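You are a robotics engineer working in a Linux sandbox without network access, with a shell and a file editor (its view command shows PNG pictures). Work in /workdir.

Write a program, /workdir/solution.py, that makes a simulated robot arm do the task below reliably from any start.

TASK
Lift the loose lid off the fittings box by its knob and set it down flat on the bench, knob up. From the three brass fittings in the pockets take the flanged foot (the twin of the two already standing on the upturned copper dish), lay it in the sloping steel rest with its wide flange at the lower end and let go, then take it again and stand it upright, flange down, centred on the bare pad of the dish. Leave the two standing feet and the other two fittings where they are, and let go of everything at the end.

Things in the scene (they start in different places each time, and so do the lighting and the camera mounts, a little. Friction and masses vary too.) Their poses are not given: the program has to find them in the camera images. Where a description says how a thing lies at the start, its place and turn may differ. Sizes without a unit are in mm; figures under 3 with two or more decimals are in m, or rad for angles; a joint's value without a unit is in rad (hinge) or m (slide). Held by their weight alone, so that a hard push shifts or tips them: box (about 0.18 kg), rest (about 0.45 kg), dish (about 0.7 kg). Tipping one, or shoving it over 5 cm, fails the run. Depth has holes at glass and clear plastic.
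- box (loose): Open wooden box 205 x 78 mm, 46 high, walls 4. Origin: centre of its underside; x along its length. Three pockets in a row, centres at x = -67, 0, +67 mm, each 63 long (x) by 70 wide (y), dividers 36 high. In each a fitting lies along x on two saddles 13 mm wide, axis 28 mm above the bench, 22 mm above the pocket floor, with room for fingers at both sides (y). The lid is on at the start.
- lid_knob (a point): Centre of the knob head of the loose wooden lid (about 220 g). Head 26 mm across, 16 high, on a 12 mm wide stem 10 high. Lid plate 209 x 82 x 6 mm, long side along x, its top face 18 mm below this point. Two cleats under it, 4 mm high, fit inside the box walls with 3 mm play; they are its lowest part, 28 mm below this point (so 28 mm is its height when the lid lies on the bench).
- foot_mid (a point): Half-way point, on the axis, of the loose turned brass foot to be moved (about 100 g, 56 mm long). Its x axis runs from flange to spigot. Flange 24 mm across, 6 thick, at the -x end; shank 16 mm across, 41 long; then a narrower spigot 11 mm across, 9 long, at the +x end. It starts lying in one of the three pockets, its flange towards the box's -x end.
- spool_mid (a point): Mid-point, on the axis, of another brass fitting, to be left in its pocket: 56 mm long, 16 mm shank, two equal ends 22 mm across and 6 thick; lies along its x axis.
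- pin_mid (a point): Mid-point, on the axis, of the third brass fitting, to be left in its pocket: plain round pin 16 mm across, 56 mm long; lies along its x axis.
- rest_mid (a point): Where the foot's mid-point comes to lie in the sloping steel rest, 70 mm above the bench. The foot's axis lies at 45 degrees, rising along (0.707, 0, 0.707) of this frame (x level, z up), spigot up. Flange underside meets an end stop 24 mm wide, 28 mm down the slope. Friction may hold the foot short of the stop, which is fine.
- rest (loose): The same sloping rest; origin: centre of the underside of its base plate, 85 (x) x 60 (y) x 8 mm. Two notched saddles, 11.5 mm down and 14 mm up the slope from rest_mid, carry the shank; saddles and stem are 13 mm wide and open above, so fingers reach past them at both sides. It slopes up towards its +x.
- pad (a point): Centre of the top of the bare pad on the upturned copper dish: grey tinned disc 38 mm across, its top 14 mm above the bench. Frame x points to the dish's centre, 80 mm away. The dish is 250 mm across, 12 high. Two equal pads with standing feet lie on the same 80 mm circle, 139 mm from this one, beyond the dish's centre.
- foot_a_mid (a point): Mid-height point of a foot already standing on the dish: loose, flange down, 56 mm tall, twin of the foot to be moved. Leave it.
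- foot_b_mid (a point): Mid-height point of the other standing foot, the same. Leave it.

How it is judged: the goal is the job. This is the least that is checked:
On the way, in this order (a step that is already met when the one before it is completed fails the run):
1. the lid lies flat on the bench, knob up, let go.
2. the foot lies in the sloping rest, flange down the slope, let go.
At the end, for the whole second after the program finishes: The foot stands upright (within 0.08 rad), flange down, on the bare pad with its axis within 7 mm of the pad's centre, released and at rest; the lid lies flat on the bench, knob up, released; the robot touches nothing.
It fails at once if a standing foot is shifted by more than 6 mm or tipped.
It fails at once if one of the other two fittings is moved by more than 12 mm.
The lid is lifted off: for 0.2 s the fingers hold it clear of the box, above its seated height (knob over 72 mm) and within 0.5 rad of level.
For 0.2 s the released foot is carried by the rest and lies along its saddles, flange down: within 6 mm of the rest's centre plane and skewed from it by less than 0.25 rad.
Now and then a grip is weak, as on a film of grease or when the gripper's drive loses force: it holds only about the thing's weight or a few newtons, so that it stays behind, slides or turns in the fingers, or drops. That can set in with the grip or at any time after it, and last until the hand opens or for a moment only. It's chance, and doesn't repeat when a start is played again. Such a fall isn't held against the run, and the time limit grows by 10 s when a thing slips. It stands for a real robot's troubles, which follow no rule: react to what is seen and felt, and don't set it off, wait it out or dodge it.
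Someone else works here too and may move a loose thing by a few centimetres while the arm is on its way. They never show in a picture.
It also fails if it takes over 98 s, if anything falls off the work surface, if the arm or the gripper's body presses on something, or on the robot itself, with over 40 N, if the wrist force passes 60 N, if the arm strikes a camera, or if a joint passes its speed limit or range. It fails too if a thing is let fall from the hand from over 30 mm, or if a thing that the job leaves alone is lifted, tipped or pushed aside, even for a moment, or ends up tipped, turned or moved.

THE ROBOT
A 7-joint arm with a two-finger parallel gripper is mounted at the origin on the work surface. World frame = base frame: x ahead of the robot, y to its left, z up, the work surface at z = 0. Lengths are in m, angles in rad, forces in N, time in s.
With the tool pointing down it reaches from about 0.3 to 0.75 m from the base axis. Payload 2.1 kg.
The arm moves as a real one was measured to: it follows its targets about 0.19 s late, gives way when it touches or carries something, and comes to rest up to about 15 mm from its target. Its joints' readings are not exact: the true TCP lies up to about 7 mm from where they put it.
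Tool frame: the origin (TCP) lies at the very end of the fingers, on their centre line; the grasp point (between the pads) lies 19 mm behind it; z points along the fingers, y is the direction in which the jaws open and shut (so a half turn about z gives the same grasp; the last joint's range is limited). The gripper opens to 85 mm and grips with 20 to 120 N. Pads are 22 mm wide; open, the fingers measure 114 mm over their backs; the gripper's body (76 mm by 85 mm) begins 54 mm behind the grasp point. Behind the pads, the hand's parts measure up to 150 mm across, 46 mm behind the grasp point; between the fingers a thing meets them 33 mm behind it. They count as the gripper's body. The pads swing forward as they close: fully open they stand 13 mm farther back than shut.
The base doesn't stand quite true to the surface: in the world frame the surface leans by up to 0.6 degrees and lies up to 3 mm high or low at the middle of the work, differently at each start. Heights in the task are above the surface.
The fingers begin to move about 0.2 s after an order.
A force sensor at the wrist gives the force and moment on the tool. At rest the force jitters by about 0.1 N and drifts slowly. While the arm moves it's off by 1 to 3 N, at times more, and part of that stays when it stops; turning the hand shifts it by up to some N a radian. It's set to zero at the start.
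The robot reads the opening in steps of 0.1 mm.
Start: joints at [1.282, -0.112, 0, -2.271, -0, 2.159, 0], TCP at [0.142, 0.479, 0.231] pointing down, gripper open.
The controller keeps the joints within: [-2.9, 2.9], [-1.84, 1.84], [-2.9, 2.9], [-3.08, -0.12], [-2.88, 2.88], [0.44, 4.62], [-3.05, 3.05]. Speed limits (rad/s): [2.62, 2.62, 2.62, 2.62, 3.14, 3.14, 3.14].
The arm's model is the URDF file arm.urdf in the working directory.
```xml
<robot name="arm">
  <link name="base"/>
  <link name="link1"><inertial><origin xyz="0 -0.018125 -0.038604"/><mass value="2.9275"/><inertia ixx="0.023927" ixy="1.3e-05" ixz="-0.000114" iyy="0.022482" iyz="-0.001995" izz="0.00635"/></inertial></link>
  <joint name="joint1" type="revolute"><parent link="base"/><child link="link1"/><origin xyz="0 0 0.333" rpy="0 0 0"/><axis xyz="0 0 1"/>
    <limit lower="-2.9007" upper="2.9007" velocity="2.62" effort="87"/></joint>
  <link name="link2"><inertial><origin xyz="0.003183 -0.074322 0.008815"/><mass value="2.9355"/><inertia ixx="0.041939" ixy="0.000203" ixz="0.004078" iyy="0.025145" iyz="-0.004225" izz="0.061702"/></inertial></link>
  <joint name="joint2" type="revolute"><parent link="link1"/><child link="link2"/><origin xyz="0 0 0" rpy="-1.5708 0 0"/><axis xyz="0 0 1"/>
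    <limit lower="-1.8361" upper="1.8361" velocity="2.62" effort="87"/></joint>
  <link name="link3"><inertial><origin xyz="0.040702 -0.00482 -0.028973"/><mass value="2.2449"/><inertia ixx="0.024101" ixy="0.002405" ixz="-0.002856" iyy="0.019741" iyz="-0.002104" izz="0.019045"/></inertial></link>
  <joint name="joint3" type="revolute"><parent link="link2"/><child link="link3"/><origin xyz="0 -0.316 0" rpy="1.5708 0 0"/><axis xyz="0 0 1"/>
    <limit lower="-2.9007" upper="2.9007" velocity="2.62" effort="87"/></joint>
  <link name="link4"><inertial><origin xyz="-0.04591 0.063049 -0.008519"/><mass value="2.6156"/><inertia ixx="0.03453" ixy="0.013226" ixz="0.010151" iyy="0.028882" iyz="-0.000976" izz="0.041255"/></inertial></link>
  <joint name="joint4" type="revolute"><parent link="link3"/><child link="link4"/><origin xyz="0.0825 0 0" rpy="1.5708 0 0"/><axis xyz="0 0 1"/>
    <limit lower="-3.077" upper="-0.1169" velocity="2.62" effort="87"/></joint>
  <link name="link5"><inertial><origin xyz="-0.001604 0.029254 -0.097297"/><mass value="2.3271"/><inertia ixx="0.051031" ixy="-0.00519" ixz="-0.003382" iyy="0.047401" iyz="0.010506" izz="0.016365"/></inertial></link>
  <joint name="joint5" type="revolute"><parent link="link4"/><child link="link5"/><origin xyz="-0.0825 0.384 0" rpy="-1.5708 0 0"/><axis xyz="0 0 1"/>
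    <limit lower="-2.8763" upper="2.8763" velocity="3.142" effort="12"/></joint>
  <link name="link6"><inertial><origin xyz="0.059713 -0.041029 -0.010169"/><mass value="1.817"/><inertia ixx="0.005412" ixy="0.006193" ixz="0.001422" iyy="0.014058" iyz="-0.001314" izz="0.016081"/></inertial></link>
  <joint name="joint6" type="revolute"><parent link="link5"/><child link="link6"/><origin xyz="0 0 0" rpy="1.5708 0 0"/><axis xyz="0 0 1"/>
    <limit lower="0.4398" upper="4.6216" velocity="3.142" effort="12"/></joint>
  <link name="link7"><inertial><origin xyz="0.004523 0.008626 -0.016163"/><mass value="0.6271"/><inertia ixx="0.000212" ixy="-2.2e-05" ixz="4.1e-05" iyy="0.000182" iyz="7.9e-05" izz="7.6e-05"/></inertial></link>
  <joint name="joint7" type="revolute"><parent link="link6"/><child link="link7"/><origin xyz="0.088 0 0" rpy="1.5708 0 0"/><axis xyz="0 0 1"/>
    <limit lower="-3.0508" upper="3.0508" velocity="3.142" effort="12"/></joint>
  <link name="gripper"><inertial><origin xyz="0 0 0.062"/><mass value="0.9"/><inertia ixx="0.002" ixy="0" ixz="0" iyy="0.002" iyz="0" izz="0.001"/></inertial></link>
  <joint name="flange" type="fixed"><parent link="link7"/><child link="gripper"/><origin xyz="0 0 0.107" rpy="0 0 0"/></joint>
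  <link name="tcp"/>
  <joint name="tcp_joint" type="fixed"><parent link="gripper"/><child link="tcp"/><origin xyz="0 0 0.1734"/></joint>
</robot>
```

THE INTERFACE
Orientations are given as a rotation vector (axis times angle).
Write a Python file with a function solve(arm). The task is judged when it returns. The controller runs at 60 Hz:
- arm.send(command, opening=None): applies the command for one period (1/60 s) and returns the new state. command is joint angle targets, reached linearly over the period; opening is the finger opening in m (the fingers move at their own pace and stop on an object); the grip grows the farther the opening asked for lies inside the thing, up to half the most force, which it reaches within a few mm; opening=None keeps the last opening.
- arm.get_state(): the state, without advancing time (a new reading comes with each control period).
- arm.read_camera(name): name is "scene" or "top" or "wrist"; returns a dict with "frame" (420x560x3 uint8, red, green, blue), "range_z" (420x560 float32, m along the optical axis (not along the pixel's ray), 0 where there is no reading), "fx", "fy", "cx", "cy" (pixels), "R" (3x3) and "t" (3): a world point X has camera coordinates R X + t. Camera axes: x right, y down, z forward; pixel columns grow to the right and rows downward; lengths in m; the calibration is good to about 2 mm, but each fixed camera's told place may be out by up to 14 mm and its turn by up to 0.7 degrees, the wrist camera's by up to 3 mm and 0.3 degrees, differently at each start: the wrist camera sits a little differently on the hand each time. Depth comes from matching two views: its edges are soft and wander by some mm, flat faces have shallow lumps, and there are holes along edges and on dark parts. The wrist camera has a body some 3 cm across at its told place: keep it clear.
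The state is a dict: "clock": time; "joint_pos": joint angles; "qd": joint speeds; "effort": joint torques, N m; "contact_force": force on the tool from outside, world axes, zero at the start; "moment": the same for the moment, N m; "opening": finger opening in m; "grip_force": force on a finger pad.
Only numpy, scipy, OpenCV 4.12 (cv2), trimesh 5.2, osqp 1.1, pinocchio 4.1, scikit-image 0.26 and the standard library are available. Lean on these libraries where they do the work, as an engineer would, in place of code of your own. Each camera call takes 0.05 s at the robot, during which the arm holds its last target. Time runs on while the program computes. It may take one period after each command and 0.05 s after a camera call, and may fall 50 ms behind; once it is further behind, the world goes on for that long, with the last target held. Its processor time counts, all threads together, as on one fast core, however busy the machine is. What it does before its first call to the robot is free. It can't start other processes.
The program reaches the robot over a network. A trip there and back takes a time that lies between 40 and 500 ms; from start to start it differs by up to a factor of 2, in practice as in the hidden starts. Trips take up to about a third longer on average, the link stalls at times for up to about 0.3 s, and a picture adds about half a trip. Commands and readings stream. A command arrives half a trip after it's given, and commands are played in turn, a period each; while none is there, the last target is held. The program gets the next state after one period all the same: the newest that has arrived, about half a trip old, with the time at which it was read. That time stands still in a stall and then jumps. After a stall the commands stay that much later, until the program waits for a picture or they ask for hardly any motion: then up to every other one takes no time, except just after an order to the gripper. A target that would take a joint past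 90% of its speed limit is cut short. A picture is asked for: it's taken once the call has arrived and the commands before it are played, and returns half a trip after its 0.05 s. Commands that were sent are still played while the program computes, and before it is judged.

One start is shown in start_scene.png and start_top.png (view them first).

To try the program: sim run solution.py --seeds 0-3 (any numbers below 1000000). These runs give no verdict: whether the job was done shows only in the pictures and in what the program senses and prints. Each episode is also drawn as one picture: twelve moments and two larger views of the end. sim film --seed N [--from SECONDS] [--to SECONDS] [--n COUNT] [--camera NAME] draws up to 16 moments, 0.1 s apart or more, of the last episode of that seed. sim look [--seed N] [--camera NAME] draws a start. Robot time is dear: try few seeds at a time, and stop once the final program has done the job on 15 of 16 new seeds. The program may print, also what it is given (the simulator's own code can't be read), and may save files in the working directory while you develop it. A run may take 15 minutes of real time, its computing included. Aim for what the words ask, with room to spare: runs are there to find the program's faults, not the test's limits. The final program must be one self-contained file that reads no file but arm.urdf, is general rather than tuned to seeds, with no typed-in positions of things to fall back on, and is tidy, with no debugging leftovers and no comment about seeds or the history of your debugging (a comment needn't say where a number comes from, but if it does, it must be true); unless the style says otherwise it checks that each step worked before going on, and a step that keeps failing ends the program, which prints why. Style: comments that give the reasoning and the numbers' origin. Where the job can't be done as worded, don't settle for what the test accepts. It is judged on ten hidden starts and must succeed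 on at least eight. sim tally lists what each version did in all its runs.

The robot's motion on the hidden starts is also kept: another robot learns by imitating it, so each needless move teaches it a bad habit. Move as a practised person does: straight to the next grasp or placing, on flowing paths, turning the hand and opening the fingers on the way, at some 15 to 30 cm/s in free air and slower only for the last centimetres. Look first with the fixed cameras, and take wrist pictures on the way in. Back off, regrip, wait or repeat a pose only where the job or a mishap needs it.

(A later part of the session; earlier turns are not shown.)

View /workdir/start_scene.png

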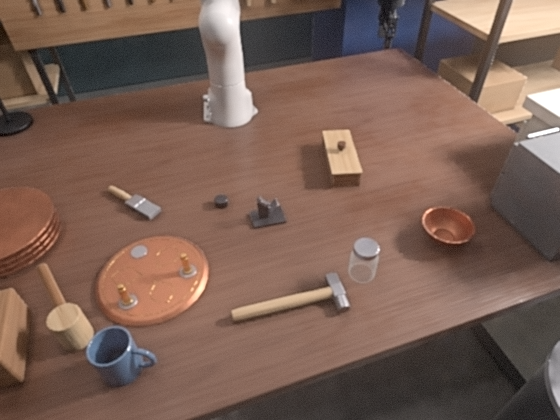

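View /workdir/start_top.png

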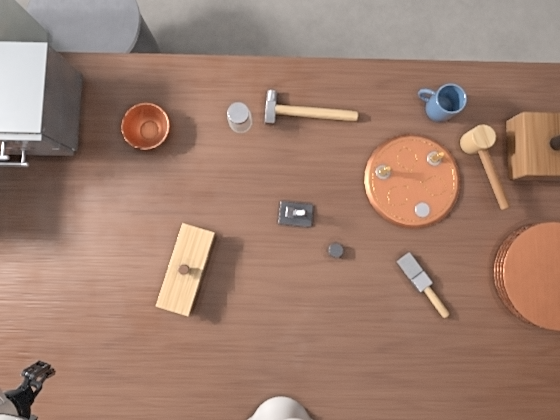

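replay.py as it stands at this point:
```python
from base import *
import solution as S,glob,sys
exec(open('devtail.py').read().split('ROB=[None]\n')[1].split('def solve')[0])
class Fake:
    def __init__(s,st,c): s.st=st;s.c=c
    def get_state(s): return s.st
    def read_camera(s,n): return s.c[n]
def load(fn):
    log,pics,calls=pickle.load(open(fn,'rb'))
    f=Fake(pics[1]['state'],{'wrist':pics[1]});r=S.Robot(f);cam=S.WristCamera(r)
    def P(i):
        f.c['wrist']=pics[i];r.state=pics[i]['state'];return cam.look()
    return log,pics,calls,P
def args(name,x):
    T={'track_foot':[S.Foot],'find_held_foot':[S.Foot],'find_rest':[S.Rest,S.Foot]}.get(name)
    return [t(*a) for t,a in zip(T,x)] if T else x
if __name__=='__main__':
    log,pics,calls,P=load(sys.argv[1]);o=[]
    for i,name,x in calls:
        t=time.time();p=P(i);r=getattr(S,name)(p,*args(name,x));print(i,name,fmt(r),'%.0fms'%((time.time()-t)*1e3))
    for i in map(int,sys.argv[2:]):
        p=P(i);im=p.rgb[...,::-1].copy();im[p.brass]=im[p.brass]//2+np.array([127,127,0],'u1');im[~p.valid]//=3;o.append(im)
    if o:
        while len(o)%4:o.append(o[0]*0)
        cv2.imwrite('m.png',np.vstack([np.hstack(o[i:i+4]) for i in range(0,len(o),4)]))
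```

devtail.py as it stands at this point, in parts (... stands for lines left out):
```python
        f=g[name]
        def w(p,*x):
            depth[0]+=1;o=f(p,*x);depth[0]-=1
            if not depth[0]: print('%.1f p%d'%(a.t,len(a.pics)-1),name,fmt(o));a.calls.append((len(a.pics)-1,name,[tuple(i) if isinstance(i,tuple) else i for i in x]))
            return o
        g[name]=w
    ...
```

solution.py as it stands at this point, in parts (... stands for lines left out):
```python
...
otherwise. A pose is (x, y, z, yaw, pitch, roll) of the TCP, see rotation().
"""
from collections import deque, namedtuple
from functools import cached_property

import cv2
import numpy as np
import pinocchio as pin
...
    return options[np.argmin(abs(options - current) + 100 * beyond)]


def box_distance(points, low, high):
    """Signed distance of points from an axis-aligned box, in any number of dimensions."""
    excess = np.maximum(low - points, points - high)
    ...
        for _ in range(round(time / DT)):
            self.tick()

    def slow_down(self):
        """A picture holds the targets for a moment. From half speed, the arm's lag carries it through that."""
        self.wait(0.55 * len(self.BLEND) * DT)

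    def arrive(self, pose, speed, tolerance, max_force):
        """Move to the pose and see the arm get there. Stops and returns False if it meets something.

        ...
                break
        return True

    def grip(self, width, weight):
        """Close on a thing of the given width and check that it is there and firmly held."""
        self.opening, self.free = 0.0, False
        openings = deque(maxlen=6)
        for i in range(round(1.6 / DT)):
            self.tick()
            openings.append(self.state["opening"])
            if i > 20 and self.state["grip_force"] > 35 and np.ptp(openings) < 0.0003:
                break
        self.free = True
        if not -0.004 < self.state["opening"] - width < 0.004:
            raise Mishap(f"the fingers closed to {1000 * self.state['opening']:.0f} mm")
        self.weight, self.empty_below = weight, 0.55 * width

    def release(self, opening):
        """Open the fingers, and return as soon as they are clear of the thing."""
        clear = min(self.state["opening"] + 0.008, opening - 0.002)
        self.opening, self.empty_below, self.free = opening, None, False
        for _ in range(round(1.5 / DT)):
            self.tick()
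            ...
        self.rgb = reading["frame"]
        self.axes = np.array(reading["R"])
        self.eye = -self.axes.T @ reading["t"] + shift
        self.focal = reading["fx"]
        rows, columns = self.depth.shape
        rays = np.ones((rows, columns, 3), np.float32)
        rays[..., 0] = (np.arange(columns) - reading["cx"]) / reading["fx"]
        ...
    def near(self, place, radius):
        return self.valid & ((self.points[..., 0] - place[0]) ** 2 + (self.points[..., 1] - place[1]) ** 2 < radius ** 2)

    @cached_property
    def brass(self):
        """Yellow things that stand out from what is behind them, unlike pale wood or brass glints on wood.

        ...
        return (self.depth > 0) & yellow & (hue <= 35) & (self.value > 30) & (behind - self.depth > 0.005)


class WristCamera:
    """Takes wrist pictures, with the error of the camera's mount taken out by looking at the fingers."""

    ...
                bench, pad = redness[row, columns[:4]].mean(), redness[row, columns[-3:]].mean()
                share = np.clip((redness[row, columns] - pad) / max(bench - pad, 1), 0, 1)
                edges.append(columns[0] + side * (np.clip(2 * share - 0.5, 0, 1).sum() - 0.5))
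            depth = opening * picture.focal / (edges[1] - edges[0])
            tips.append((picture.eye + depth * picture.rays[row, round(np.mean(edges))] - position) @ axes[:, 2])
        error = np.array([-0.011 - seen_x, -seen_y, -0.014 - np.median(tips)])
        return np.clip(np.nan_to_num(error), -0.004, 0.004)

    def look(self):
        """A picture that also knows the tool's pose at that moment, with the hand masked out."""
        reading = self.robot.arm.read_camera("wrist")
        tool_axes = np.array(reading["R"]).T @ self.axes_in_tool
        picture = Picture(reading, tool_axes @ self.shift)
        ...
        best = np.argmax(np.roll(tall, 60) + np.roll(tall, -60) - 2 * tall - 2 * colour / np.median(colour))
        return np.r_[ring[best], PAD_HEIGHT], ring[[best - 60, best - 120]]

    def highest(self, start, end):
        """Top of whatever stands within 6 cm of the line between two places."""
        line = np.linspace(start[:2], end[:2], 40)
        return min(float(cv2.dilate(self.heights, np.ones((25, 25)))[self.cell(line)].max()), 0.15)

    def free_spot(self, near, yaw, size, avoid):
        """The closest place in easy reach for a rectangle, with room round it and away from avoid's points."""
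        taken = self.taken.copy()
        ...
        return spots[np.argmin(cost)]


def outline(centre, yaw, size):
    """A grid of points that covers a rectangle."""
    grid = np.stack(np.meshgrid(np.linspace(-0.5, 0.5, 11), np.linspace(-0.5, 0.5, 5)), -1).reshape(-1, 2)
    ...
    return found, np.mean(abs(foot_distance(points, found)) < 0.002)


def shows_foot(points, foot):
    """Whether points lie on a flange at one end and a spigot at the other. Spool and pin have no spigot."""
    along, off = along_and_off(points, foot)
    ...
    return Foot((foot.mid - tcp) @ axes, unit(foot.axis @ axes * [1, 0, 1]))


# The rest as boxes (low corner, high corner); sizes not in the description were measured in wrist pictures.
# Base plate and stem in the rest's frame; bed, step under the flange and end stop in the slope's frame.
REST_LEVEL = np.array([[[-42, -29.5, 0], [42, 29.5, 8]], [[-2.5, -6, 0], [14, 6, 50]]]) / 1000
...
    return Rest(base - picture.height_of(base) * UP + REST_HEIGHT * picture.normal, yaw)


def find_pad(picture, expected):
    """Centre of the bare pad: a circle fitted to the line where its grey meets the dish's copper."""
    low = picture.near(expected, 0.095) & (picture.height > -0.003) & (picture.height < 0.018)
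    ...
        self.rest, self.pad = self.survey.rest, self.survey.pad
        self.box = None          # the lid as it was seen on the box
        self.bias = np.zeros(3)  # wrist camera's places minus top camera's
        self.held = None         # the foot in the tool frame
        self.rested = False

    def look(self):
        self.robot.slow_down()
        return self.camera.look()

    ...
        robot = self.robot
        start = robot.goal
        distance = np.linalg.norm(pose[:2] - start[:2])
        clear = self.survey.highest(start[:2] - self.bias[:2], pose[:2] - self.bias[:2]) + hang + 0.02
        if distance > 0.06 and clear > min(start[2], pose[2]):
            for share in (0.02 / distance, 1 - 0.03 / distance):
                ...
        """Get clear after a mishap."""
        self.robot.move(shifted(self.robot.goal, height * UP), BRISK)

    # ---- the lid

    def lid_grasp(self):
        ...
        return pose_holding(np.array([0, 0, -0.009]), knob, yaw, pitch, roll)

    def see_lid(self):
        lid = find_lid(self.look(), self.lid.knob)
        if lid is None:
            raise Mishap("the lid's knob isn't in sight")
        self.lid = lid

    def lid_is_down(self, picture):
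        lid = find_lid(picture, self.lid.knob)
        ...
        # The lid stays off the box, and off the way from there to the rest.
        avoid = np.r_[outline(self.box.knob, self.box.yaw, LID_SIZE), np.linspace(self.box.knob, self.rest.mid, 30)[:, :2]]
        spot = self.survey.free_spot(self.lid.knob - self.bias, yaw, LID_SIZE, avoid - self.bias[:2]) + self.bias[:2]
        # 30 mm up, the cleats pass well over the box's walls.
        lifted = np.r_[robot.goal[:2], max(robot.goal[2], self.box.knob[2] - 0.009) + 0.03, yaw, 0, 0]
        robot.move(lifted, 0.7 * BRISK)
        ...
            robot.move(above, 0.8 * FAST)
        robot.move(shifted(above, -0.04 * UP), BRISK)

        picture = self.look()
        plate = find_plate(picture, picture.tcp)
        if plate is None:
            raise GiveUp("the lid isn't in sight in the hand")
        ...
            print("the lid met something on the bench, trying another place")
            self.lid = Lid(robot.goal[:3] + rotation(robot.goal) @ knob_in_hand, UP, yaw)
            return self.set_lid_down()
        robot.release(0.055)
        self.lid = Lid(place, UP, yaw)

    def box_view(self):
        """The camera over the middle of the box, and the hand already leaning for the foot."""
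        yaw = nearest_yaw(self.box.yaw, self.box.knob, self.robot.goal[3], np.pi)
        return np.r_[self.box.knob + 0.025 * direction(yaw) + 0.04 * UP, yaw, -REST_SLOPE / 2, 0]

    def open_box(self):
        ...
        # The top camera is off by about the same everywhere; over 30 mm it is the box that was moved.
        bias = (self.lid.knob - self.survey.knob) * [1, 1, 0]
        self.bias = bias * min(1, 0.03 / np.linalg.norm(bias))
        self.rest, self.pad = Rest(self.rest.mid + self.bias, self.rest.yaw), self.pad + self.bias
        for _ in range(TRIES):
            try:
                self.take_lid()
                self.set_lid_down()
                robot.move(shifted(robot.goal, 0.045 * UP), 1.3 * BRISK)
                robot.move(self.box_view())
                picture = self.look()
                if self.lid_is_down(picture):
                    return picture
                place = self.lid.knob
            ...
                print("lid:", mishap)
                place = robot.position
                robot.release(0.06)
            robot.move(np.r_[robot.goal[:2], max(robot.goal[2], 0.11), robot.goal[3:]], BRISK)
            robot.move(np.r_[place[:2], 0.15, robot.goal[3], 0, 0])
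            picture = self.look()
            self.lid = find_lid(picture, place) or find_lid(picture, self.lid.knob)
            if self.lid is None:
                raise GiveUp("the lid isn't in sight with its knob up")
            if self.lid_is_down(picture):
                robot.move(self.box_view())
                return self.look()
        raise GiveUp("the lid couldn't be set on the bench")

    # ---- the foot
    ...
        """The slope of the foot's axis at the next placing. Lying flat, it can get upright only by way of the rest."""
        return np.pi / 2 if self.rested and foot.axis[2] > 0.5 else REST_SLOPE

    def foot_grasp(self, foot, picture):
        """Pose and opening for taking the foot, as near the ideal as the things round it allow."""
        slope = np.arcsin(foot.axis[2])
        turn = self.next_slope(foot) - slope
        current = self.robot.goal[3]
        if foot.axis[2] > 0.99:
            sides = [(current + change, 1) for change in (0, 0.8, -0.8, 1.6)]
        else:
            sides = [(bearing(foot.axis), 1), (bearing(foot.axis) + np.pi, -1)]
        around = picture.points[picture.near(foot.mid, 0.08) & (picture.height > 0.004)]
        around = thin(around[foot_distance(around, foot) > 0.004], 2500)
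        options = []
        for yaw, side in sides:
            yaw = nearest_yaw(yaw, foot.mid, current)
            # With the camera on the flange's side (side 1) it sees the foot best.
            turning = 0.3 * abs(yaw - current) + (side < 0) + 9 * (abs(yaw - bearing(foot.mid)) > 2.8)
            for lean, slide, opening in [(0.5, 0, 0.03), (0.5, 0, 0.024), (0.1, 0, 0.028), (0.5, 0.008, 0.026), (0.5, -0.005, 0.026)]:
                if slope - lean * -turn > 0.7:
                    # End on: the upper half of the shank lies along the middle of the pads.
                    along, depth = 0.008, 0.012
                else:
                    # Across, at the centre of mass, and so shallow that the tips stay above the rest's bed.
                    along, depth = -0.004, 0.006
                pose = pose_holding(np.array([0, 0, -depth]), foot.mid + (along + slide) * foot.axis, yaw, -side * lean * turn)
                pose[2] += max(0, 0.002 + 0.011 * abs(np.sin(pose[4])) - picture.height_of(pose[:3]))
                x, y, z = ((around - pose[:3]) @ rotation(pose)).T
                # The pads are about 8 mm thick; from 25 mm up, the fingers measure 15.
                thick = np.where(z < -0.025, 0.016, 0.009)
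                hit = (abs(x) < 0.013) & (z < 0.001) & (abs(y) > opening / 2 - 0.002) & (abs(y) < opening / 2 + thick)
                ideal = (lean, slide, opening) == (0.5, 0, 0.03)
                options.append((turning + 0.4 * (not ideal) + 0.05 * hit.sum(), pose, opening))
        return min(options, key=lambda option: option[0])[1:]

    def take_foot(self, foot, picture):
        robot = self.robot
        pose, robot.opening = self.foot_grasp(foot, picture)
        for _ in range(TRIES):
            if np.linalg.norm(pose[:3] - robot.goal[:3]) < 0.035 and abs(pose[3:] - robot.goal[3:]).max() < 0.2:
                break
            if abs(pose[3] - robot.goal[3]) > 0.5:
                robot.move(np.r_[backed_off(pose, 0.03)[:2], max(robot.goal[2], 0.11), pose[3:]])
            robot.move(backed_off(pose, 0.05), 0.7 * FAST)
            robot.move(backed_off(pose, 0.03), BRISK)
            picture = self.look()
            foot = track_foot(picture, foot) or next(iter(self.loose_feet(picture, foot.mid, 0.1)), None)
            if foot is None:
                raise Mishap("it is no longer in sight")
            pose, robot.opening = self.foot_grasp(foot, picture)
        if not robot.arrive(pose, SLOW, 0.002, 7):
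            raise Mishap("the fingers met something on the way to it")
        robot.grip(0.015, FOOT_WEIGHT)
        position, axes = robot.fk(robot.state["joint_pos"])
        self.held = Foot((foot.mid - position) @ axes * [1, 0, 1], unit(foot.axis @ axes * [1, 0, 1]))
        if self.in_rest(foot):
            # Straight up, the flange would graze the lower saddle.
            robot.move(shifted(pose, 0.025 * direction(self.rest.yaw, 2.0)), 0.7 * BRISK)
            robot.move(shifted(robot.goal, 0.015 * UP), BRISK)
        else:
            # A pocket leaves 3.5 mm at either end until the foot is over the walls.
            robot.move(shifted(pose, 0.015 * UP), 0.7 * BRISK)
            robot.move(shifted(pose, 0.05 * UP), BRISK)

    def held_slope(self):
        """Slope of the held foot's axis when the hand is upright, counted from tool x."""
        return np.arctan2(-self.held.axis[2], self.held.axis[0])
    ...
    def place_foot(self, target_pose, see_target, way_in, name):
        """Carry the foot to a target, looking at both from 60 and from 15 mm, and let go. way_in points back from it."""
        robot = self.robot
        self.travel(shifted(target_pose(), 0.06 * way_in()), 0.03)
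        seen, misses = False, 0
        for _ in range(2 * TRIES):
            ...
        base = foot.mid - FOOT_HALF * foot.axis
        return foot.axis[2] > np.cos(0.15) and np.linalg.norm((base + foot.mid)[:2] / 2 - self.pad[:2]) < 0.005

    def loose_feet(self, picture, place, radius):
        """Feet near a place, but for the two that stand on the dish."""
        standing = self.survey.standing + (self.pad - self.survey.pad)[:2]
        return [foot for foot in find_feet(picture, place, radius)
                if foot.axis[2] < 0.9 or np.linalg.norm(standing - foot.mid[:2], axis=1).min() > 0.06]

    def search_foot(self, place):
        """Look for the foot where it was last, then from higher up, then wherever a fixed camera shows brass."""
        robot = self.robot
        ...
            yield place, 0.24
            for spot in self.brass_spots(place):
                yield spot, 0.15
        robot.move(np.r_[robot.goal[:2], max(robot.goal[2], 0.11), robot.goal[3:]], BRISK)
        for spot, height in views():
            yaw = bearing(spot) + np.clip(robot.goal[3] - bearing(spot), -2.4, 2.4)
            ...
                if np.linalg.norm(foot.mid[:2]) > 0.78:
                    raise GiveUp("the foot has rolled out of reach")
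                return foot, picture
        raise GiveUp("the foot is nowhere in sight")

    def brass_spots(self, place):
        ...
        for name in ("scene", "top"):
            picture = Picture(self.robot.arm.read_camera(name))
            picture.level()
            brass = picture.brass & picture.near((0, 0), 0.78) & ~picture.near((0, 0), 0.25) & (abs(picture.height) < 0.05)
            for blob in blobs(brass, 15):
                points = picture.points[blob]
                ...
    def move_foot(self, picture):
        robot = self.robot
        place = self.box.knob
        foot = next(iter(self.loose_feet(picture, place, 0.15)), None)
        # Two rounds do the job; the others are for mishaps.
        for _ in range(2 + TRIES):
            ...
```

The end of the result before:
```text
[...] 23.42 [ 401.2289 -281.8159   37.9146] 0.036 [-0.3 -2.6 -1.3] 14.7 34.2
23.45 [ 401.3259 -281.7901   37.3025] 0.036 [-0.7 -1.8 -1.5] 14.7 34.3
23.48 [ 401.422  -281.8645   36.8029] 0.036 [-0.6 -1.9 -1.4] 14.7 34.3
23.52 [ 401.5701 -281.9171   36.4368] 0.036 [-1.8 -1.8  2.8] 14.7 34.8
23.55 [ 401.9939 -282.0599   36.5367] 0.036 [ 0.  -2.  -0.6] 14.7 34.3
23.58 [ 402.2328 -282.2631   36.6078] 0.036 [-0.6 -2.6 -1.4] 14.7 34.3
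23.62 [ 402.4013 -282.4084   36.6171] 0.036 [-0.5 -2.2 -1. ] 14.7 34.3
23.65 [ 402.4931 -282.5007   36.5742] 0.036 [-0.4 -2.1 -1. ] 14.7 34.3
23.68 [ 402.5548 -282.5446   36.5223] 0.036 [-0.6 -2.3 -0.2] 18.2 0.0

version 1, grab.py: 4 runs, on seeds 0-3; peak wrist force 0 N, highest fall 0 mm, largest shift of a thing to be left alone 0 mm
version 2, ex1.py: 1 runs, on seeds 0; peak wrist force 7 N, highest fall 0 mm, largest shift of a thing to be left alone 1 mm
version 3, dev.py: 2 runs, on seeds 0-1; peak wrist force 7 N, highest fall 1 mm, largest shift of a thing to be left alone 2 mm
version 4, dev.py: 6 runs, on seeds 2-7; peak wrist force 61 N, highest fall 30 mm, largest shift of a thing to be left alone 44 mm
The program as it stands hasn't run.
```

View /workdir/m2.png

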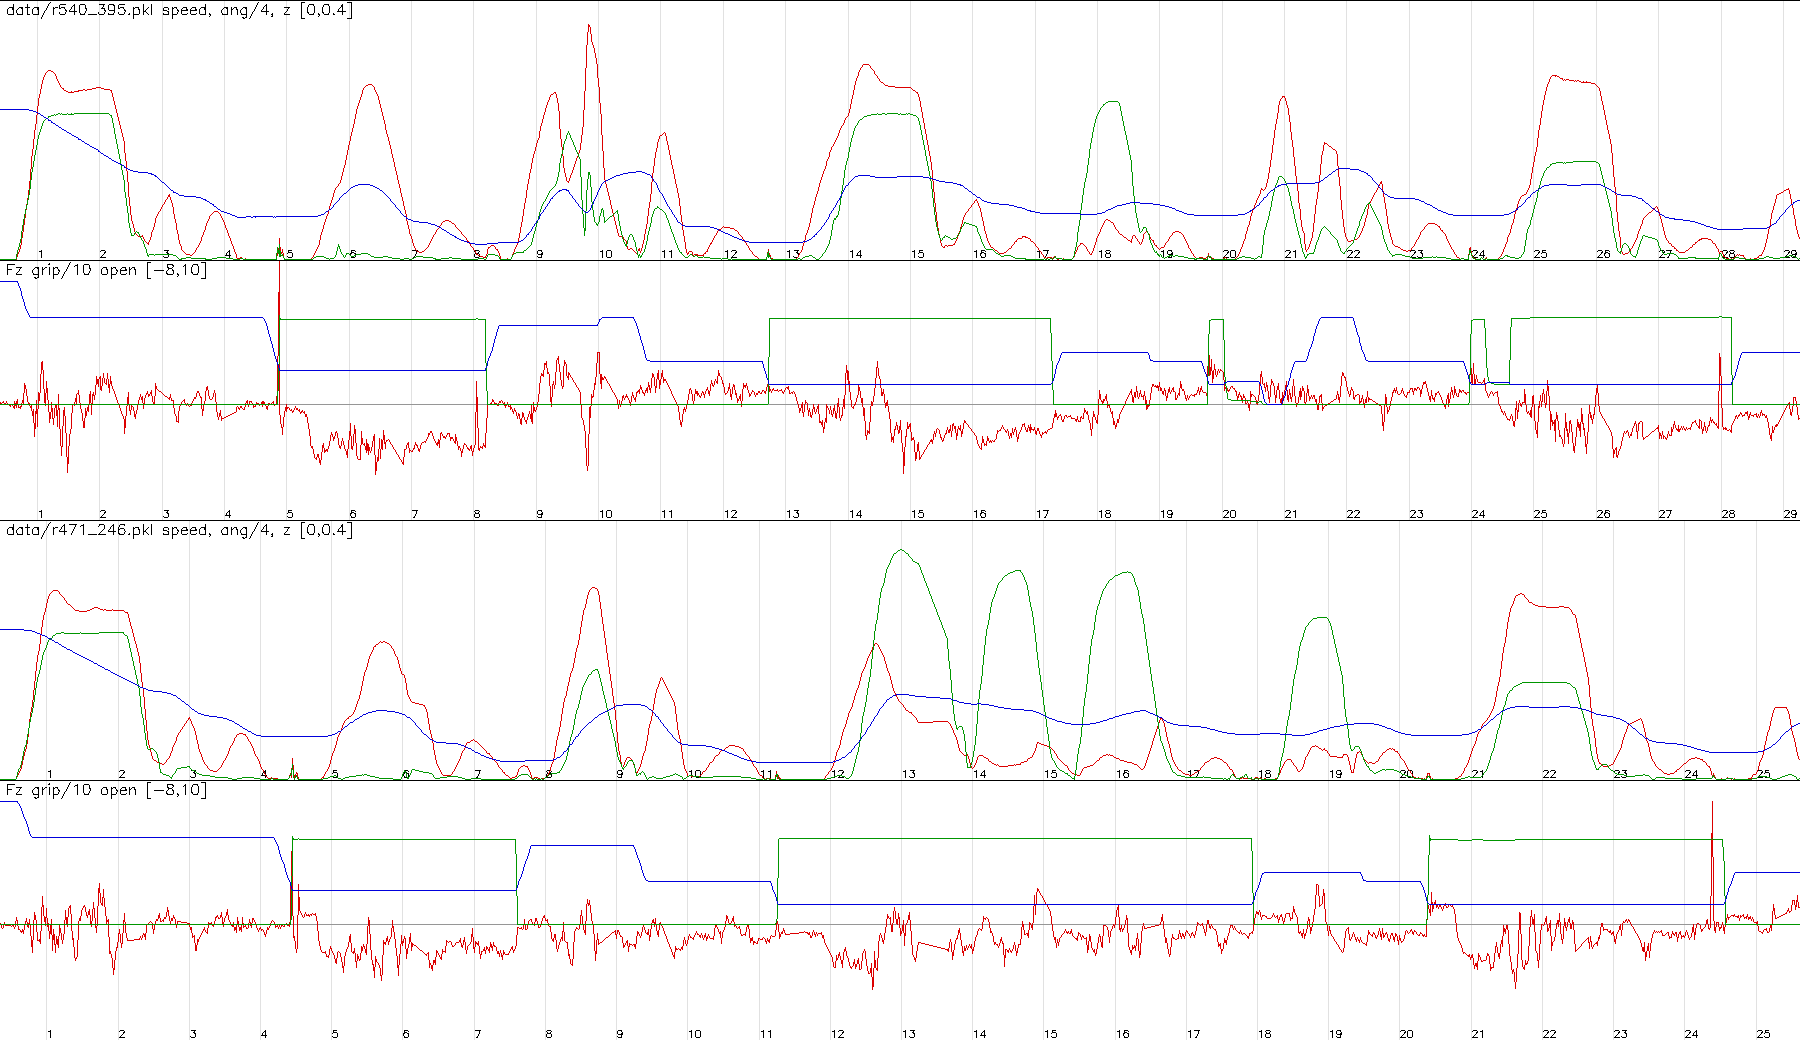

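```bash
cd /workdir; cat > ed.py <<'E'
s=open('solution.py').read()
def rep(a,b):
    global s
    assert s.count(a)==1,(a,s.count(a));s=s.replace(a,b)
def span(a,b,new):
    global s
    assert s.count(a)==1,(a,s.count(a))
    i=s.index(a);j=s.index(b,i);s=s[:i]+new+s[j:]
def save(): open('solution.py','w').write(s)
E
python3 - <<'E'
from ed import *
rep("def box_distance(",'''def overreach(pose):
    """How far a pose pulls the wrist beyond 0.68 m from the shoulder; at 0.72 m the elbow is straight.

    From the URDF: shoulder 0.333 m up, wrist 0.2804 m behind the TCP and 0.088 m to the side.
    """
    along = rotation(pose)[:, 2]
    arm = pose[:3] - 0.2804 * along - 0.333 * UP
    return max(0.0, np.linalg.norm(arm - 0.088 * unit(arm - (arm @ along) * along)) - 0.68)


def within_reach(pose):
    """The pose, with its pitch changed as little as the arm's reach needs."""
    options = [pose + [0, 0, 0, 0, change, 0] for change in np.arange(-0.6, 0.61, 0.05)]
    return min(options, key=lambda option: 100 * overreach(option) + abs(option[4] - pose[4]))


def box_distance(''')
span("    @cached_property\n    def brass","class WristCamera",'''    def depth_at(self, points):
        """Depth that the picture shows in line with each point, minus the point's own; NaN if unknown."""
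        local = (points - self.eye) @ self.axes.T
        pixels = np.rint(local[..., :2] / local[..., 2:] * self.focal + self.centre).astype(int)
        inside = np.clip(pixels, 0, np.array(self.depth.shape[::-1]) - 1)
        at = inside[..., 1], inside[..., 0]
        return np.where(self.valid[at] & (pixels == inside).all(-1), self.depth[at] - local[..., 2], np.nan)

    @cached_property
    def yellowness(self):
        """Hue above that of the bench, which takes out the colour of the light.

        Measured in OpenCV units: copper 0, the box's wood 1-4, brass 6-20 and less along its edges.
        """
        sample = self.hue[::5, ::5]
        return self.hue - np.mean(np.percentile(sample[(sample > 3) & (sample < 14)], [30, 50, 70]), dtype=np.float32)

    @cached_property
    def proud(self):
        """Narrow things that stand out from what is behind them, unlike the lid or glints on flat wood."""
        behind = cv2.morphologyEx(self.depth, cv2.MORPH_CLOSE, np.ones((91, 91), np.uint8))
        return (self.depth > 0) & (behind - self.depth > 0.005) & (self.hue <= 35) & (self.value > 30)

    def yellow(self, least):
        return self.proud & (self.yellowness >= least) & (self.saturation > 35)

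    @cached_property
    def brass(self):
        """All that may be brass. Where it mirrors the dish it is as red as copper, but more saturated."""
        warm = (self.yellowness >= 3.5) & (self.saturation > 90)
        coppery = (self.yellowness >= -1) & (self.saturation > 135) & (self.value > 100)
        return self.yellow(7) | self.proud & (warm | coppery)


''')
rep('''        self.focal = reading["fx"]\n''','''        self.focal, self.centre = np.array([reading["fx"], reading["fy"]]), np.array([reading["cx"], reading["cy"]])\n''')
rep("opening * picture.focal /","opening * picture.focal[0] /")
span("def shows_foot","# The rest as boxes",'''def shows_foot(picture, foot):
    """Whether the depth picture has a foot's outline there: 24 mm wide, then 16, then 11.

    The spool measures 22, 16, 22 and the pin 16 all along.
    """
    sideways = np.arange(-0.015, 0.0151, 0.0005)
    across = unit(np.cross(foot.axis, foot.mid - picture.eye))

    def width(stations):
        probes = foot.mid + np.array(stations)[:, None, None] / 1000 * foot.axis + sideways[:, None] * across
        gap = picture.depth_at(probes)
        solid = (gap > -0.025) & (gap < 0.005)
        # Holes in the depth count as solid between solid points, and hidden points count towards an upper bound.
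        filled = np.maximum.accumulate(solid, 1) & np.maximum.accumulate(solid[:, ::-1], 1)[:, ::-1] & np.isnan(gap)
        return np.median((solid | filled).sum(1)) / 2, np.median((~(gap >= 0.005) & (abs(sideways) < 0.0101)).sum(1)) / 2
    flange, shank, spigot = width([-26, -25, -24, -23]), width([-12, -6, 0, 6, 12]), width([22, 23, 24, 25])
    # Under a standing foot, the ground runs together with the flange.
    lying_on_something = flange[0] > 29 and foot.axis[2] < 0.5
    return flange[0] > 19.5 and not lying_on_something and 12 < shank[0] < 22 and 7 < spigot[0] and spigot[1] < 16.5


def fit_either_way(points, eye):
    """Feet fitted to a blob of points both ways round, as (foot, explained share), the better one first."""
    centre = points.mean(0)
    axis = np.linalg.eigh(np.cov(points.T))[1][:, 2]
    middle = centre + np.mean(np.percentile((points - centre) @ axis, [1, 99])) * axis
    # The visible side of the shank is about 6 mm nearer than its axis.
    middle = middle + 0.006 * unit(np.cross(axis, np.cross(centre - eye, axis)))
    return sorted((fit_foot(points, Foot(middle, way * axis)) for way in (1, -1)), key=lambda fit: -fit[1])


def fitting_blobs(picture, mask):
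    """The points of each blob in a mask that is about as long as a fitting."""
    mask = mask & grow(shrink(cv2.medianBlur(mask.astype(np.uint8), 3) > 0, 5), 7)
    for blob in blobs(grow(mask, 3), 150)[:8]:
        points = picture.points[blob & mask]
        along = points @ np.linalg.eigh(np.cov(points.T))[1][:, 2]
        first, last = np.percentile(along, [1, 99])
        if 0.03 < last - first < 0.2:
            # Seen at a slant, fittings in neighbouring pockets (67 mm apart) run together.
            count = round((last - first + 0.011) / 0.067)
            piece = np.clip((count * (along - first) / (last - first)).astype(int), 0, count - 1)
            yield from (points[piece == i] for i in range(count) if np.sum(piece == i) > 100)


def find_foot(picture, place, radius, wanted):
    """The wanted foot nearest to a place. Colour proposes, the surest shade first; the outline decides."""
    region = picture.near(place, radius) & (picture.height > 0.003)
    for mask in (picture.yellow(6), picture.yellow(8.5), picture.brass):
        for points in sorted(fitting_blobs(picture, mask & region), key=lambda p: np.linalg.norm((p.mean(0) - place)[:2])):
            for foot, explained in fit_either_way(points, picture.eye):
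                if explained > 0.6 and wanted(foot) and shows_foot(picture, foot):
                    return foot
    return None


def refit_foot(picture, expected):
    points = picture.points[picture.brass & picture.near(expected.mid, 0.05)]
    points = points[foot_distance(points, expected) < 0.007]
    if len(points) < 250:
        return None
    foot, explained = fit_foot(points, expected)
    return foot if explained > 0.7 else None


def track_foot(picture, expected):
    """The foot, if it is about where it is expected."""
    foot = refit_foot(picture, expected)
    return foot if foot and shows_foot(picture, foot) else None


def find_held_foot(picture, expected):
    """The foot between the fingers, in the tool frame; it may have slid or turned from where it was."""
    axes, tcp = picture.tool_axes, picture.tcp
    points = picture.points[picture.brass & picture.near(tcp, 0.06)]
    local = (points - tcp) @ axes
    points = points[(abs(local[:, 1]) < 0.013) & (np.linalg.norm(local, axis=1) < 0.058) & (local[:, 2] > -0.048)]
    if len(points) < 250:
        return None
    foot, explained = fit_foot(points, Foot(tcp + axes @ expected.mid, axes @ expected.axis))
    if explained < 0.85:
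        foot, explained = max([(foot, explained + 0.03)] + fit_either_way(points, picture.eye), key=lambda fit: fit[1])
    # The flat pads keep its axis in their plane.
    return Foot((foot.mid - tcp) @ axes, unit(foot.axis @ axes * [1, 0, 1])) if explained > 0.6 else None


''')
span("# The rest as boxes","def find_pad(",'''# The rest's upper parts as boxes (low corner, high corner); sizes that the description lacks were measured
# in wrist pictures. The stem is in the rest's frame; bed, step under the flange and stop in the slope's frame.
REST_STEM = np.array([[-2.5, -6, 0], [14, 6, 50]]) / 1000
REST_SLOPED = np.array([[[-14, -6, -20], [17, 6, -8]],
                        [[-30, -6, -20], [0, 6, -14.5]],
                        [[-32, -11.5, -18], [-28, 11.5, 6]]]) / 1000
REST_PLATE = np.array([0.042, 0.0295])  # half sizes, less 0.5 mm for the soft depth edge


def rest_distance(rim, upper, x, y, yaw):
    """Distances of rim points from the base plate's outline and of upper points from the upper parts."""
    turn = pin.rpy.rpyToMatrix(0, 0, yaw)
    rim, upper = (rim - [x, y, 0]) @ turn, (upper - [x, y, 0]) @ turn
    sloped = (upper - REST_HEIGHT * UP) @ pin.rpy.rpyToMatrix(0, -REST_SLOPE, 0)
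    upper = np.minimum(box_distance(upper, *REST_STEM), box_distance(sloped, REST_SLOPED[:, :1], REST_SLOPED[:, 1:]).min(0))
    return np.r_[box_distance(rim[:, :2], -REST_PLATE, REST_PLATE), upper]


def find_rest(picture, expected, foot):
    """The rest, near where it is expected and turned about the same way. The foot's points are left out."""
    def levelled(points):
        height = picture.height_of(points)
        return np.c_[(points - height[:, None] * picture.normal)[:, :2], height].astype(float)
    region = picture.near(expected.mid, 0.12)
    flat = region & (picture.height > 0.005) & (picture.height < 0.0105) & (picture.saturation < 60)
    beside_bench = grow(picture.valid & (picture.height < 0.004), 3)
    # Where the depth jumps, its soft edges give points in mid-air.
    smooth = cv2.morphologyEx(picture.depth, cv2.MORPH_GRADIENT, np.ones((3, 3))) < 0.006
    tall = region & smooth & (picture.height > 0.02) & (picture.height < 0.08) & ~picture.brass
    for blob in blobs(grow(shrink(cv2.medianBlur(flat.astype(np.uint8), 3) > 0, 5), 11), 500)[:3]:
        centre = rectangle(picture.points[blob & flat][:, :2])[0]
        rim = levelled(thin(picture.points[blob & flat & beside_bench], 150))
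        upper = picture.points[tall & picture.near(centre, 0.045)]
        upper = levelled(thin(upper[foot_distance(upper, foot) > 0.003], 150))
        if len(rim) < 50 or len(upper) < 30:
            continue
        # With part of the plate hidden, its visible centre is off along the line of sight.
        for start in (centre, centre + 0.015 * unit((centre - picture.eye[:2]))):
            x, y, yaw = robust_fit(lambda p: rest_distance(rim, upper, *p), np.r_[start, expected.yaw], 0.001)
            good = abs(rest_distance(rim, upper, x, y, yaw)) < 0.002
            if min(good[:len(rim)].mean(), good[len(rim):].mean()) > 0.6 and abs(yaw - expected.yaw) < 0.7:
                base = np.array([x, y, 0])
                return Rest(base - picture.height_of(base) * UP + REST_HEIGHT * picture.normal, yaw)
    return None


''')
span("    def highest(","    def free_spot",'''    def lid_removed(self):
        cells = self.cell(outline(self.knob, self.box_yaw, LID_SIZE * 0.6, 0.002))
        self.heights[cells] = 0.046

    def highest(self, points, margin):
        """Top of whatever stands within the margin of the points."""
        size = 2 * round(margin / self.CELL) + 1
        return min(float(cv2.dilate(self.heights, np.ones((size, size)))[self.cell(points)].max()), 0.15)

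    def tall_things(self):
        """Points on the tops of the things that are higher than the box."""
        cells = np.argwhere(self.heights > 0.06)
        return np.c_[self.CORNER + self.CELL * (cells + 0.5), self.heights[tuple(cells.T)]]

''')
span("def outline(","\n\n# ---",'''def outline(centre, yaw, size, spacing=0.02):
    """A grid of points that covers a rectangle."""
    lines = [np.linspace(-side / 2, side / 2, int(side / spacing) + 2) for side in size]
    grid = np.stack(np.meshgrid(*lines), -1).reshape(-1, 2)
    return centre[:2] + grid @ np.array([direction(yaw), direction(yaw + np.pi / 2)])[:, :2]
''')
span("    def slow_down","    def arrive",'''    def slow_down(self, share):
        """Run out that share of the blend, before a picture holds the targets for a moment.

        From half speed, the arm's lag carries it through the hold without a stop.
        """
        self.wait(share * len(self.BLEND) * DT)

''')
span("    def grip(","    def release",'''    def grip(self, width, weight):
        """Close on a thing of the given width, and check that it is there and that the pads press on it."""
        self.opening, self.free = 0.0, False
        before, openings = self.state["opening"], deque(maxlen=5)
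        for _ in range(round(1.5 / DT)):
            self.tick()
            openings.append((self.state["clock"], self.state["opening"]))
            time, travel = np.ptp(openings, axis=0)
            if self.state["opening"] < before - 0.003 and time > 3 * DT and travel < 0.0003:
                break
        self.free = True
        if abs(self.state["opening"] - width) > 0.004:
            raise Mishap(f"the fingers closed to {1000 * self.state['opening']:.0f} mm")
        if self.state["grip_force"] < 3 * weight:
            raise Mishap(f"the fingers press with only {self.state['grip_force']:.1f} N")
        self.weight, self.empty_below = weight, 0.55 * width

''')
rep('''    def look(self):
        self.robot.slow_down()
''','''    def look(self, slowing=0.6):
        self.robot.slow_down(slowing)
''')
rep("self.survey.highest(start[:2] - self.bias[:2], pose[:2] - self.bias[:2]) + hang","self.survey.highest(np.linspace(start[:3], pose[:3], 40) - self.bias, 0.06) + hang")
span("    def rise(","    # ---- the lid",'''    def rise(self):
        """Straight up, to where the fingers are clear of everything on the bench."""
        goal = self.robot.goal
        self.robot.move(within_reach(shifted(goal, max(0.115 - goal[2], 0) * UP)), BRISK)

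''')
span("        # 30 mm up, the cleats","        picture = self.look()\n        plate",'''        # The cleats, 19 mm under the fingertips, pass 25 mm over the box and whatever else is on the way.
        swept = np.linspace(self.lid.knob[:2], spot, 10)[:, None] + outline(-self.bias, yaw, LID_SIZE)
        carry = max(robot.goal[2] + 0.015, self.survey.highest(swept, 0.015) + 0.044 + self.bench)
        robot.move(np.r_[robot.goal[:2], carry, yaw, 0, 0], 0.7 * BRISK)
        robot.move(np.r_[spot, carry, yaw, 0, 0], 0.8 * FAST)
        robot.move(np.r_[spot, self.bench + 0.045, yaw, 0, 0], BRISK)

''')
rep("        self.held = None   ","        self.bench = 0.0         # the bench's height by the box, as the joints read it\n        self.held = None   ")
rep('''        lid = find_lid(self.look(), self.lid.knob)
        if lid is None:
            raise Mishap("the lid's knob isn't in sight")
        self.lid = lid
''','''        picture = self.look()
        lid = find_lid(picture, self.lid.knob)
        if lid is None:
            raise Mishap("the lid's knob isn't in sight")
        self.lid, self.bench = lid, lid.knob[2] - picture.height_of(lid.knob)
''')
rep("        return np.r_[self.box.knob + 0.025 * direction(yaw) + 0.04 * UP, yaw, -REST_SLOPE / 2, 0]","        return within_reach(np.r_[self.box.knob + 0.025 * direction(yaw) + 0.045 * UP, yaw, -0.3, 0])")
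rep("        self.rest, self.pad = Rest(self.rest.mid + self.bias","        self.survey.lid_removed()\n        self.rest, self.pad = Rest(self.rest.mid + self.bias")
rep('''                robot.move(self.box_view())
                picture = self.look()
''','''                robot.move(self.box_view())
                picture = self.look(1.0)
''')
rep("                return self.look()\n","                return self.look(1.0)\n")
rep("robot.release(0.055)","robot.release(0.07)")
rep('''            robot.move(np.r_[robot.goal[:2], max(robot.goal[2], 0.11), robot.goal[3:]], BRISK)
            robot.move(np.r_[place[:2], 0.15, robot.goal[3], 0, 0])
            picture = self.look()
''','''            self.rise()
            robot.move(np.r_[place[:2], 0.14, robot.goal[3], 0, 0])
            picture = self.look(1.0)
''')
span("    def foot_grasp","        if not robot.arrive(pose, SLOW, 0.002, 7)",'''    def foot_grasp(self, foot, picture):
        """Pose and opening for taking the foot, as near the ideal as the reach and the things round it allow."""
        slope = np.arcsin(foot.axis[2])
        turn = self.next_slope(foot) - slope
        current = self.robot.goal[3]
        if foot.axis[2] > 0.99:
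            sides = [(current + change, 1) for change in (0, 0.8, -0.8, 1.6)]
        else:
            sides = [(bearing(foot.axis), 1), (bearing(foot.axis) + np.pi, -1)]
        around = picture.points[picture.near(foot.mid, 0.05) & (picture.height > 0.004)]
        around = thin(around[foot_distance(around, foot) > 0.004], 1500)
        tall = self.survey.tall_things() + self.bias + self.bench * UP
        around = np.r_[around, tall[abs(np.linalg.norm((tall - foot.mid)[:, :2], axis=1) - 0.1) < 0.055]]

        options = []
        for yaw, side in sides:
            yaw = nearest_yaw(yaw, foot.mid, current)
            # With the camera on the flange's side (side 1) it sees the foot best.
            turning = 0.3 * abs(yaw - current) + 1.2 * (side < 0) + 9 * (abs(yaw - bearing(foot.mid)) > 2.8)
            # Lean is the share of the turn that is made up in advance, slide a shift along the foot.
            for lean, slide, opening in product((0.5, 0.35, 0.2, 0.0, 0.7), (0, 0.007, -0.005), (0.03, 0.024)):
                if slope + lean * turn > 0.7:
                    # End on: the upper half of the shank lies along the middle of the pads.
                    along, depth = 0.008, 0.012
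                else:
                    # Across, at the centre of mass, and so shallow that the tips stay above the rest's bed.
                    along, depth = -0.004, 0.006
                pose = pose_holding(np.array([0, 0, -depth]), foot.mid + (along + slide) * foot.axis, yaw, -side * lean * turn)
                pose[2] += max(0, 0.002 + 0.011 * abs(np.sin(pose[4])) - picture.height_of(pose[:3]))
                cost = turning + abs(lean - 0.5) + 50 * abs(slide) + 50 * (0.03 - opening)
                options.append((cost, pose, opening))

        best = (np.inf,)
        for cost, pose, opening in sorted(options, key=lambda option: option[0]):
            if cost >= best[0]:
                break
            cost += 100 * overreach(backed_off(pose, 0.03)) + 0.05 * hand_hits(pose, opening, around)
            if cost < best[0]:
                best = cost, pose, opening
        return best[1:]

    def take_foot(self, foot, picture):
        robot = self.robot
        pose, robot.opening = self.foot_grasp(foot, picture)
        for _ in range(TRIES):
            off = pose - robot.goal
            aside = np.linalg.norm(np.cross(off[:3], rotation(pose)[:, 2]))
            if np.linalg.norm(off[:3]) < 0.04 and aside < 0.012 and abs(off[3:]).max() < 0.2:
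                break
            if abs(off[3]) > 0.5:
                self.rise()
                robot.move(within_reach(np.r_[backed_off(pose, 0.05)[:2], robot.goal[2], pose[3:]]))
            if np.linalg.norm(off[:3]) > 0.05:
                robot.move(within_reach(backed_off(pose, 0.05)), 0.7 * FAST)
            robot.move(backed_off(pose, 0.03), BRISK)
            picture = self.look()
            foot = track_foot(picture, foot) or find_foot(picture, foot.mid, 0.1, self.is_loose)
            if foot is None:
                raise Mishap("it is no longer in sight")
            pose, robot.opening = self.foot_grasp(foot, picture)
        else:
            raise Mishap("it doesn't keep still")
''')
rep("from functools import cached_property\n","from functools import cached_property\nfrom itertools import product\n")
rep("def thin(",'''def hand_hits(pose, opening, points):
    """Number of points that are inside the hand at a pose, or in its way there."""
    x, y, z = ((points - pose[:3]) @ rotation(pose)).T
    x, y = abs(x), abs(y)
    # The pads are about 8 mm thick; from 25 mm up the fingers measure 15. Linkage and body get 8 mm of margin.
    thickness = np.where(z < -0.025, 0.016, 0.009)
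    fingers = (x < 0.013) & (z < 0.001) & (y > opening / 2 - 0.002) & (y < opening / 2 + thickness)
    linkage = (x < 0.028) & (y < 0.075) & (z < -0.05)
    body = (x < 0.046) & (y < 0.051) & (z < -0.065)
    return np.sum(fingers | linkage | body)


def thin(''')
rep("self.travel(shifted(target_pose(), 0.06 * way_in()), 0.03)","self.travel(shifted(target_pose(), 0.06 * UP), 0.03)")
rep('''            picture = self.look()
            self.held = find_held''','''            picture = self.look(0.6 if seen else 0.75)
            self.held = find_held''')
span("    def loose_feet","    def search_foot",'''    def is_loose(self, foot):
        """Whether a foot is not one of the two that stand on the dish."""
        standing = self.survey.standing + (self.pad - self.survey.pad)[:2]
        return foot.axis[2] < 0.9 or np.linalg.norm(standing - foot.mid[:2], axis=1).min() > 0.06

''')
span("        robot.move(np.r_[robot.goal[:2], max(robot.goal[2], 0.11), robot.goal[3:]], BRISK)\n        for spot","        raise GiveUp(\"the foot is nowhere",'''        self.rise()
        for spot, height in views():
            yaw = bearing(spot) + np.clip(robot.goal[3] - bearing(spot), -2.4, 2.4)
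            robot.move(within_reach(np.r_[spot[:2] + 0.03 * direction(yaw)[:2], height, yaw, -0.25, 0]))
            picture = self.look(1.0)
            foot = find_foot(picture, spot, 0.3, self.is_loose)
            if foot and np.linalg.norm(foot.mid[:2]) > 0.8:
                raise GiveUp("the foot has rolled out of reach")
            if foot:
                return foot, picture
''')
rep("brass = picture.brass & picture.near((0, 0), 0.78)","brass = picture.yellow(5) & (picture.saturation > 80) & picture.near((0, 0), 0.8)")
rep("foot = next(iter(self.loose_feet(picture, place, 0.15)), None)","foot = find_foot(picture, place, 0.15, self.is_loose)")
save()
E
sed -i "s/'find_feet'/'find_foot'/; s/for i in x\]))/for i in x if not callable(i)]))/" devtail.py
cat > t14.py <<'E'
from replay import *
for fn in sorted(glob.glob('data/r*.pkl')):
    log,pics,calls,P=load(fn);print(fn)
    sv=S.Survey(pics[0])
    if not calls: calls=[(i,'find_feet',[np.array([.45,.29,.07]),.3]) for i in(5,6,7,8,11,12,13,14,17,18,19,25,26,31,32)]+[(i,'find_rest',[(np.array([.583,.014,.07]),-1.87),(np.zeros(3),S.UP)]) for i in(20,21,22,27)]
    for i,name,x in calls:
        if name in('find_lid','find_pad'):continue
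        if name=='find_feet':name='find_foot'
        if name=='find_foot':x=x[:2]+[lambda f:True]
        if name=='find_rest':x[0]=(x[0][0],sv.rest.yaw)
        p=P(i);t=time.time();r=getattr(S,name)(p,*args(name,x));print('  ',i,name,fmt(r),'%.0fms'%((time.time()-t)*1e3))
E
python3 t14.py
```

```text
data/r407_292.pkl
   5 find_foot None 96ms
   6 find_foot ([480.6 305.1 27.2] [0.997 0.065 0.034]) 24ms
   7 track_foot ([479.1 303.9 26.8] [0.998 0.049 0.032]) 5ms
   8 find_held_foot ([2.0 0.0 -7.7] [0.917 -0.000 -0.398]) 4ms
   8 find_rest None 6ms
   9 find_held_foot ([1.7 0.2 -7.7] [0.918 -0.000 -0.397]) 4ms
   9 find_rest ([612.7 112.7 72.1] -0.900) 14ms
   10 track_foot ([611.0 110.7 69.9] [0.424 -0.543 0.725]) 7ms
   10 find_rest None 7ms
   11 find_held_foot ([-2.8 0.2 -3.7] [0.373 0.000 -0.928]) 4ms
   12 find_held_foot ([-2.9 -0.0 -3.7] [0.373 -0.000 -0.928]) 3ms
   13 track_foot ([399.9 -279.4 39.0] [-0.004 0.024 1.000]) 4ms
data/r442_286.pkl
   5 find_foot ([437.7 281.2 34.6] [1.000 -0.018 0.022]) 16ms
   6 track_foot ([437.0 282.1 34.5] [1.000 -0.014 0.021]) 5ms
   7 find_held_foot ([2.6 0.2 -8.0] [0.920 0.000 -0.392]) 4ms
   7 find_rest ([489.8 -98.8 76.6] -2.020) 13ms
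   8 find_held_foot ([2.7 0.3 -8.1] [0.918 0.000 -0.397]) 5ms
   8 find_rest ([489.8 -98.3 76.4] -2.017) 15ms
   9 track_foot ([487.0 -98.6 74.5] [-0.303 -0.631 0.714]) 7ms
   9 find_rest None 8ms
   10 find_held_foot ([-3.5 0.2 -5.0] [0.374 0.000 -0.927]) 5ms
   11 find_held_foot ([-3.4 0.2 -5.2] [0.376 0.000 -0.927]) 5ms
   12 track_foot ([452.8 -375.5 47.6] [0.010 0.005 1.000]) 6ms
data/r451_290.pkl
   5 find_foot None 115ms
   6 find_foot None 89ms
   7 find_foot None 102ms
   8 find_foot None 112ms
   11 find_foot ([522.3 294.3 36.6] [1.000 0.001 0.012]) 44ms
   12 find_foot None 61ms
   13 find_foot None 70ms
   14 find_foot None 88ms
   17 find_foot None 85ms
   18 find_foot ([523.8 294.4 36.5] [1.000 -0.008 0.017]) 29ms
   19 find_foot ([521.9 285.9 33.2] [1.000 -0.008 0.021]) 28ms
   25 find_foot None 3ms
   26 find_foot None 3ms
   31 find_foot None 3ms
   32 find_foot None 3ms
   20 find_rest ([591.9 10.8 75.4] -1.871) 14ms
   21 find_rest ([589.0 12.9 74.6] -1.880) 9ms
   22 find_rest ([586.8 -4.0 72.9] -1.836) 13ms
   27 find_rest ([595.6 27.0 73.3] -1.836) 10ms
data/r471_246.pkl
   5 find_foot ([478.2 246.2 33.3] [0.996 -0.085 0.025]) 14ms
   6 track_foot ([475.8 246.8 33.1] [0.997 -0.071 0.027]) 6ms
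   7 find_held_foot ([2.6 0.3 -8.4] [0.920 -0.000 -0.391]) 4ms
   7 find_rest ([578.4 127.3 77.9] -1.537) 13ms
   8 find_held_foot ([2.9 0.2 -8.4] [0.921 -0.000 -0.391]) 3ms
   8 find_rest ([576.7 129.3 77.4] -1.545) 9ms
   9 find_held_foot ([2.9 0.3 -8.4] [0.921 -0.000 -0.390]) 3ms
   9 find_rest ([577.8 126.8 77.6] -1.545) 11ms
   10 track_foot ([575.9 126.0 75.3] [-0.003 -0.696 0.718]) 7ms
   10 find_rest None 6ms
   11 find_held_foot ([-4.2 0.3 -4.9] [0.381 0.000 -0.924]) 4ms
   12 find_held_foot ([-4.2 0.4 -5.0] [0.383 -0.000 -0.924]) 4ms
   13 track_foot ([513.9 -204.9 45.7] [-0.005 0.007 1.000]) 4ms
data/r540_395.pkl
   5 find_foot None 37ms
   6 find_foot ([551.5 384.2 32.9] [0.994 -0.112 0.013]) 11ms
   7 track_foot ([550.5 385.1 33.3] [0.992 -0.123 0.013]) 4ms
   8 find_held_foot ([2.7 0.1 -8.6] [0.921 0.000 -0.390]) 3ms
   8 find_rest None 5ms
   9 find_held_foot ([2.3 0.1 -8.5] [0.920 0.000 -0.392]) 3ms
   9 find_rest ([648.3 -12.8 77.8] -1.283) 9ms
   10 track_foot ([646.4 -15.3 75.6] [0.193 -0.662 0.724]) 5ms
   10 find_rest None 7ms
   11 find_foot ([645.2 -16.0 75.1] [0.184 -0.662 0.726]) 13ms
   11 find_rest ([645.2 -15.6 75.9] -1.279) 12ms
   12 track_foot ([646.2 -16.6 74.9] [0.210 -0.653 0.728]) 6ms
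   13 find_held_foot ([-3.1 0.0 -4.3] [0.304 0.000 -0.953]) 4ms
   14 find_held_foot ([-3.1 -0.2 -4.3] [0.301 0.000 -0.953]) 5ms
   15 track_foot ([499.6 -312.9 50.1] [0.003 0.016 1.000]) 5ms
data/r565_281.pkl
   5 find_foot ([516.8 265.0 28.8] [0.994 -0.113 0.005]) 25ms
   6 find_foot ([516.3 263.8 28.6] [0.998 -0.060 0.009]) 33ms
   7 find_foot ([518.2 263.3 27.9] [0.997 -0.076 0.013]) 30ms
   10 find_foot ([516.8 262.1 28.0] [0.997 -0.081 0.012]) 38ms
   11 find_foot ([520.9 265.3 29.8] [0.999 -0.053 0.010]) 14ms
   12 track_foot ([516.8 267.2 29.7] [0.997 -0.083 0.004]) 9ms
   13 find_held_foot ([3.0 0.2 -7.8] [0.922 -0.000 -0.386]) 5ms
   13 find_rest ([658.0 76.8 73.3] -1.099) 14ms
   14 find_held_foot ([3.0 0.1 -7.8] [0.921 -0.000 -0.389]) 4ms
   14 find_rest ([657.1 77.0 73.3] -1.093) 15ms
   15 track_foot ([655.3 74.3 71.1] [0.313 -0.617 0.722]) 7ms
   15 find_rest None 7ms
   16 find_held_foot ([-3.9 0.2 -5.6] [0.379 -0.000 -0.925]) 5ms
   17 find_held_foot ([-3.9 0.2 -5.7] [0.378 -0.000 -0.926]) 5ms
   18 track_foot ([491.5 -384.9 45.9] [0.018 0.014 1.000]) 6ms
data/r613_318.pkl
   5 find_foot ([541.3 325.7 32.6] [0.992 -0.129 0.010]) 22ms
   6 track_foot ([540.0 326.5 32.8] [0.993 -0.115 0.001]) 6ms
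   7 find_held_foot ([3.6 -0.0 -8.6] [0.917 -0.000 -0.399]) 5ms
   7 find_rest ([599.1 -62.5 75.2] -1.902) 12ms
   8 find_held_foot ([4.0 -0.0 -8.7] [0.913 0.000 -0.408]) 5ms
   8 find_rest ([591.6 -84.7 74.9] -1.888) 14ms
   9 find_held_foot ([3.5 0.0 -8.6] [0.915 0.000 -0.403]) 4ms
   9 find_rest ([591.0 -83.7 74.5] -1.900) 10ms
   10 track_foot ([589.0 -84.3 72.3] [-0.235 -0.662 0.711]) 7ms
   10 find_rest None 7ms
   11 find_held_foot ([-3.7 0.1 -4.9] [0.382 -0.000 -0.924]) 5ms
   12 find_held_foot ([-3.8 0.1 -5.0] [0.376 -0.000 -0.927]) 4ms
   13 track_foot ([618.2 -309.7 45.5] [-0.005 -0.002 1.000]) 5ms
```

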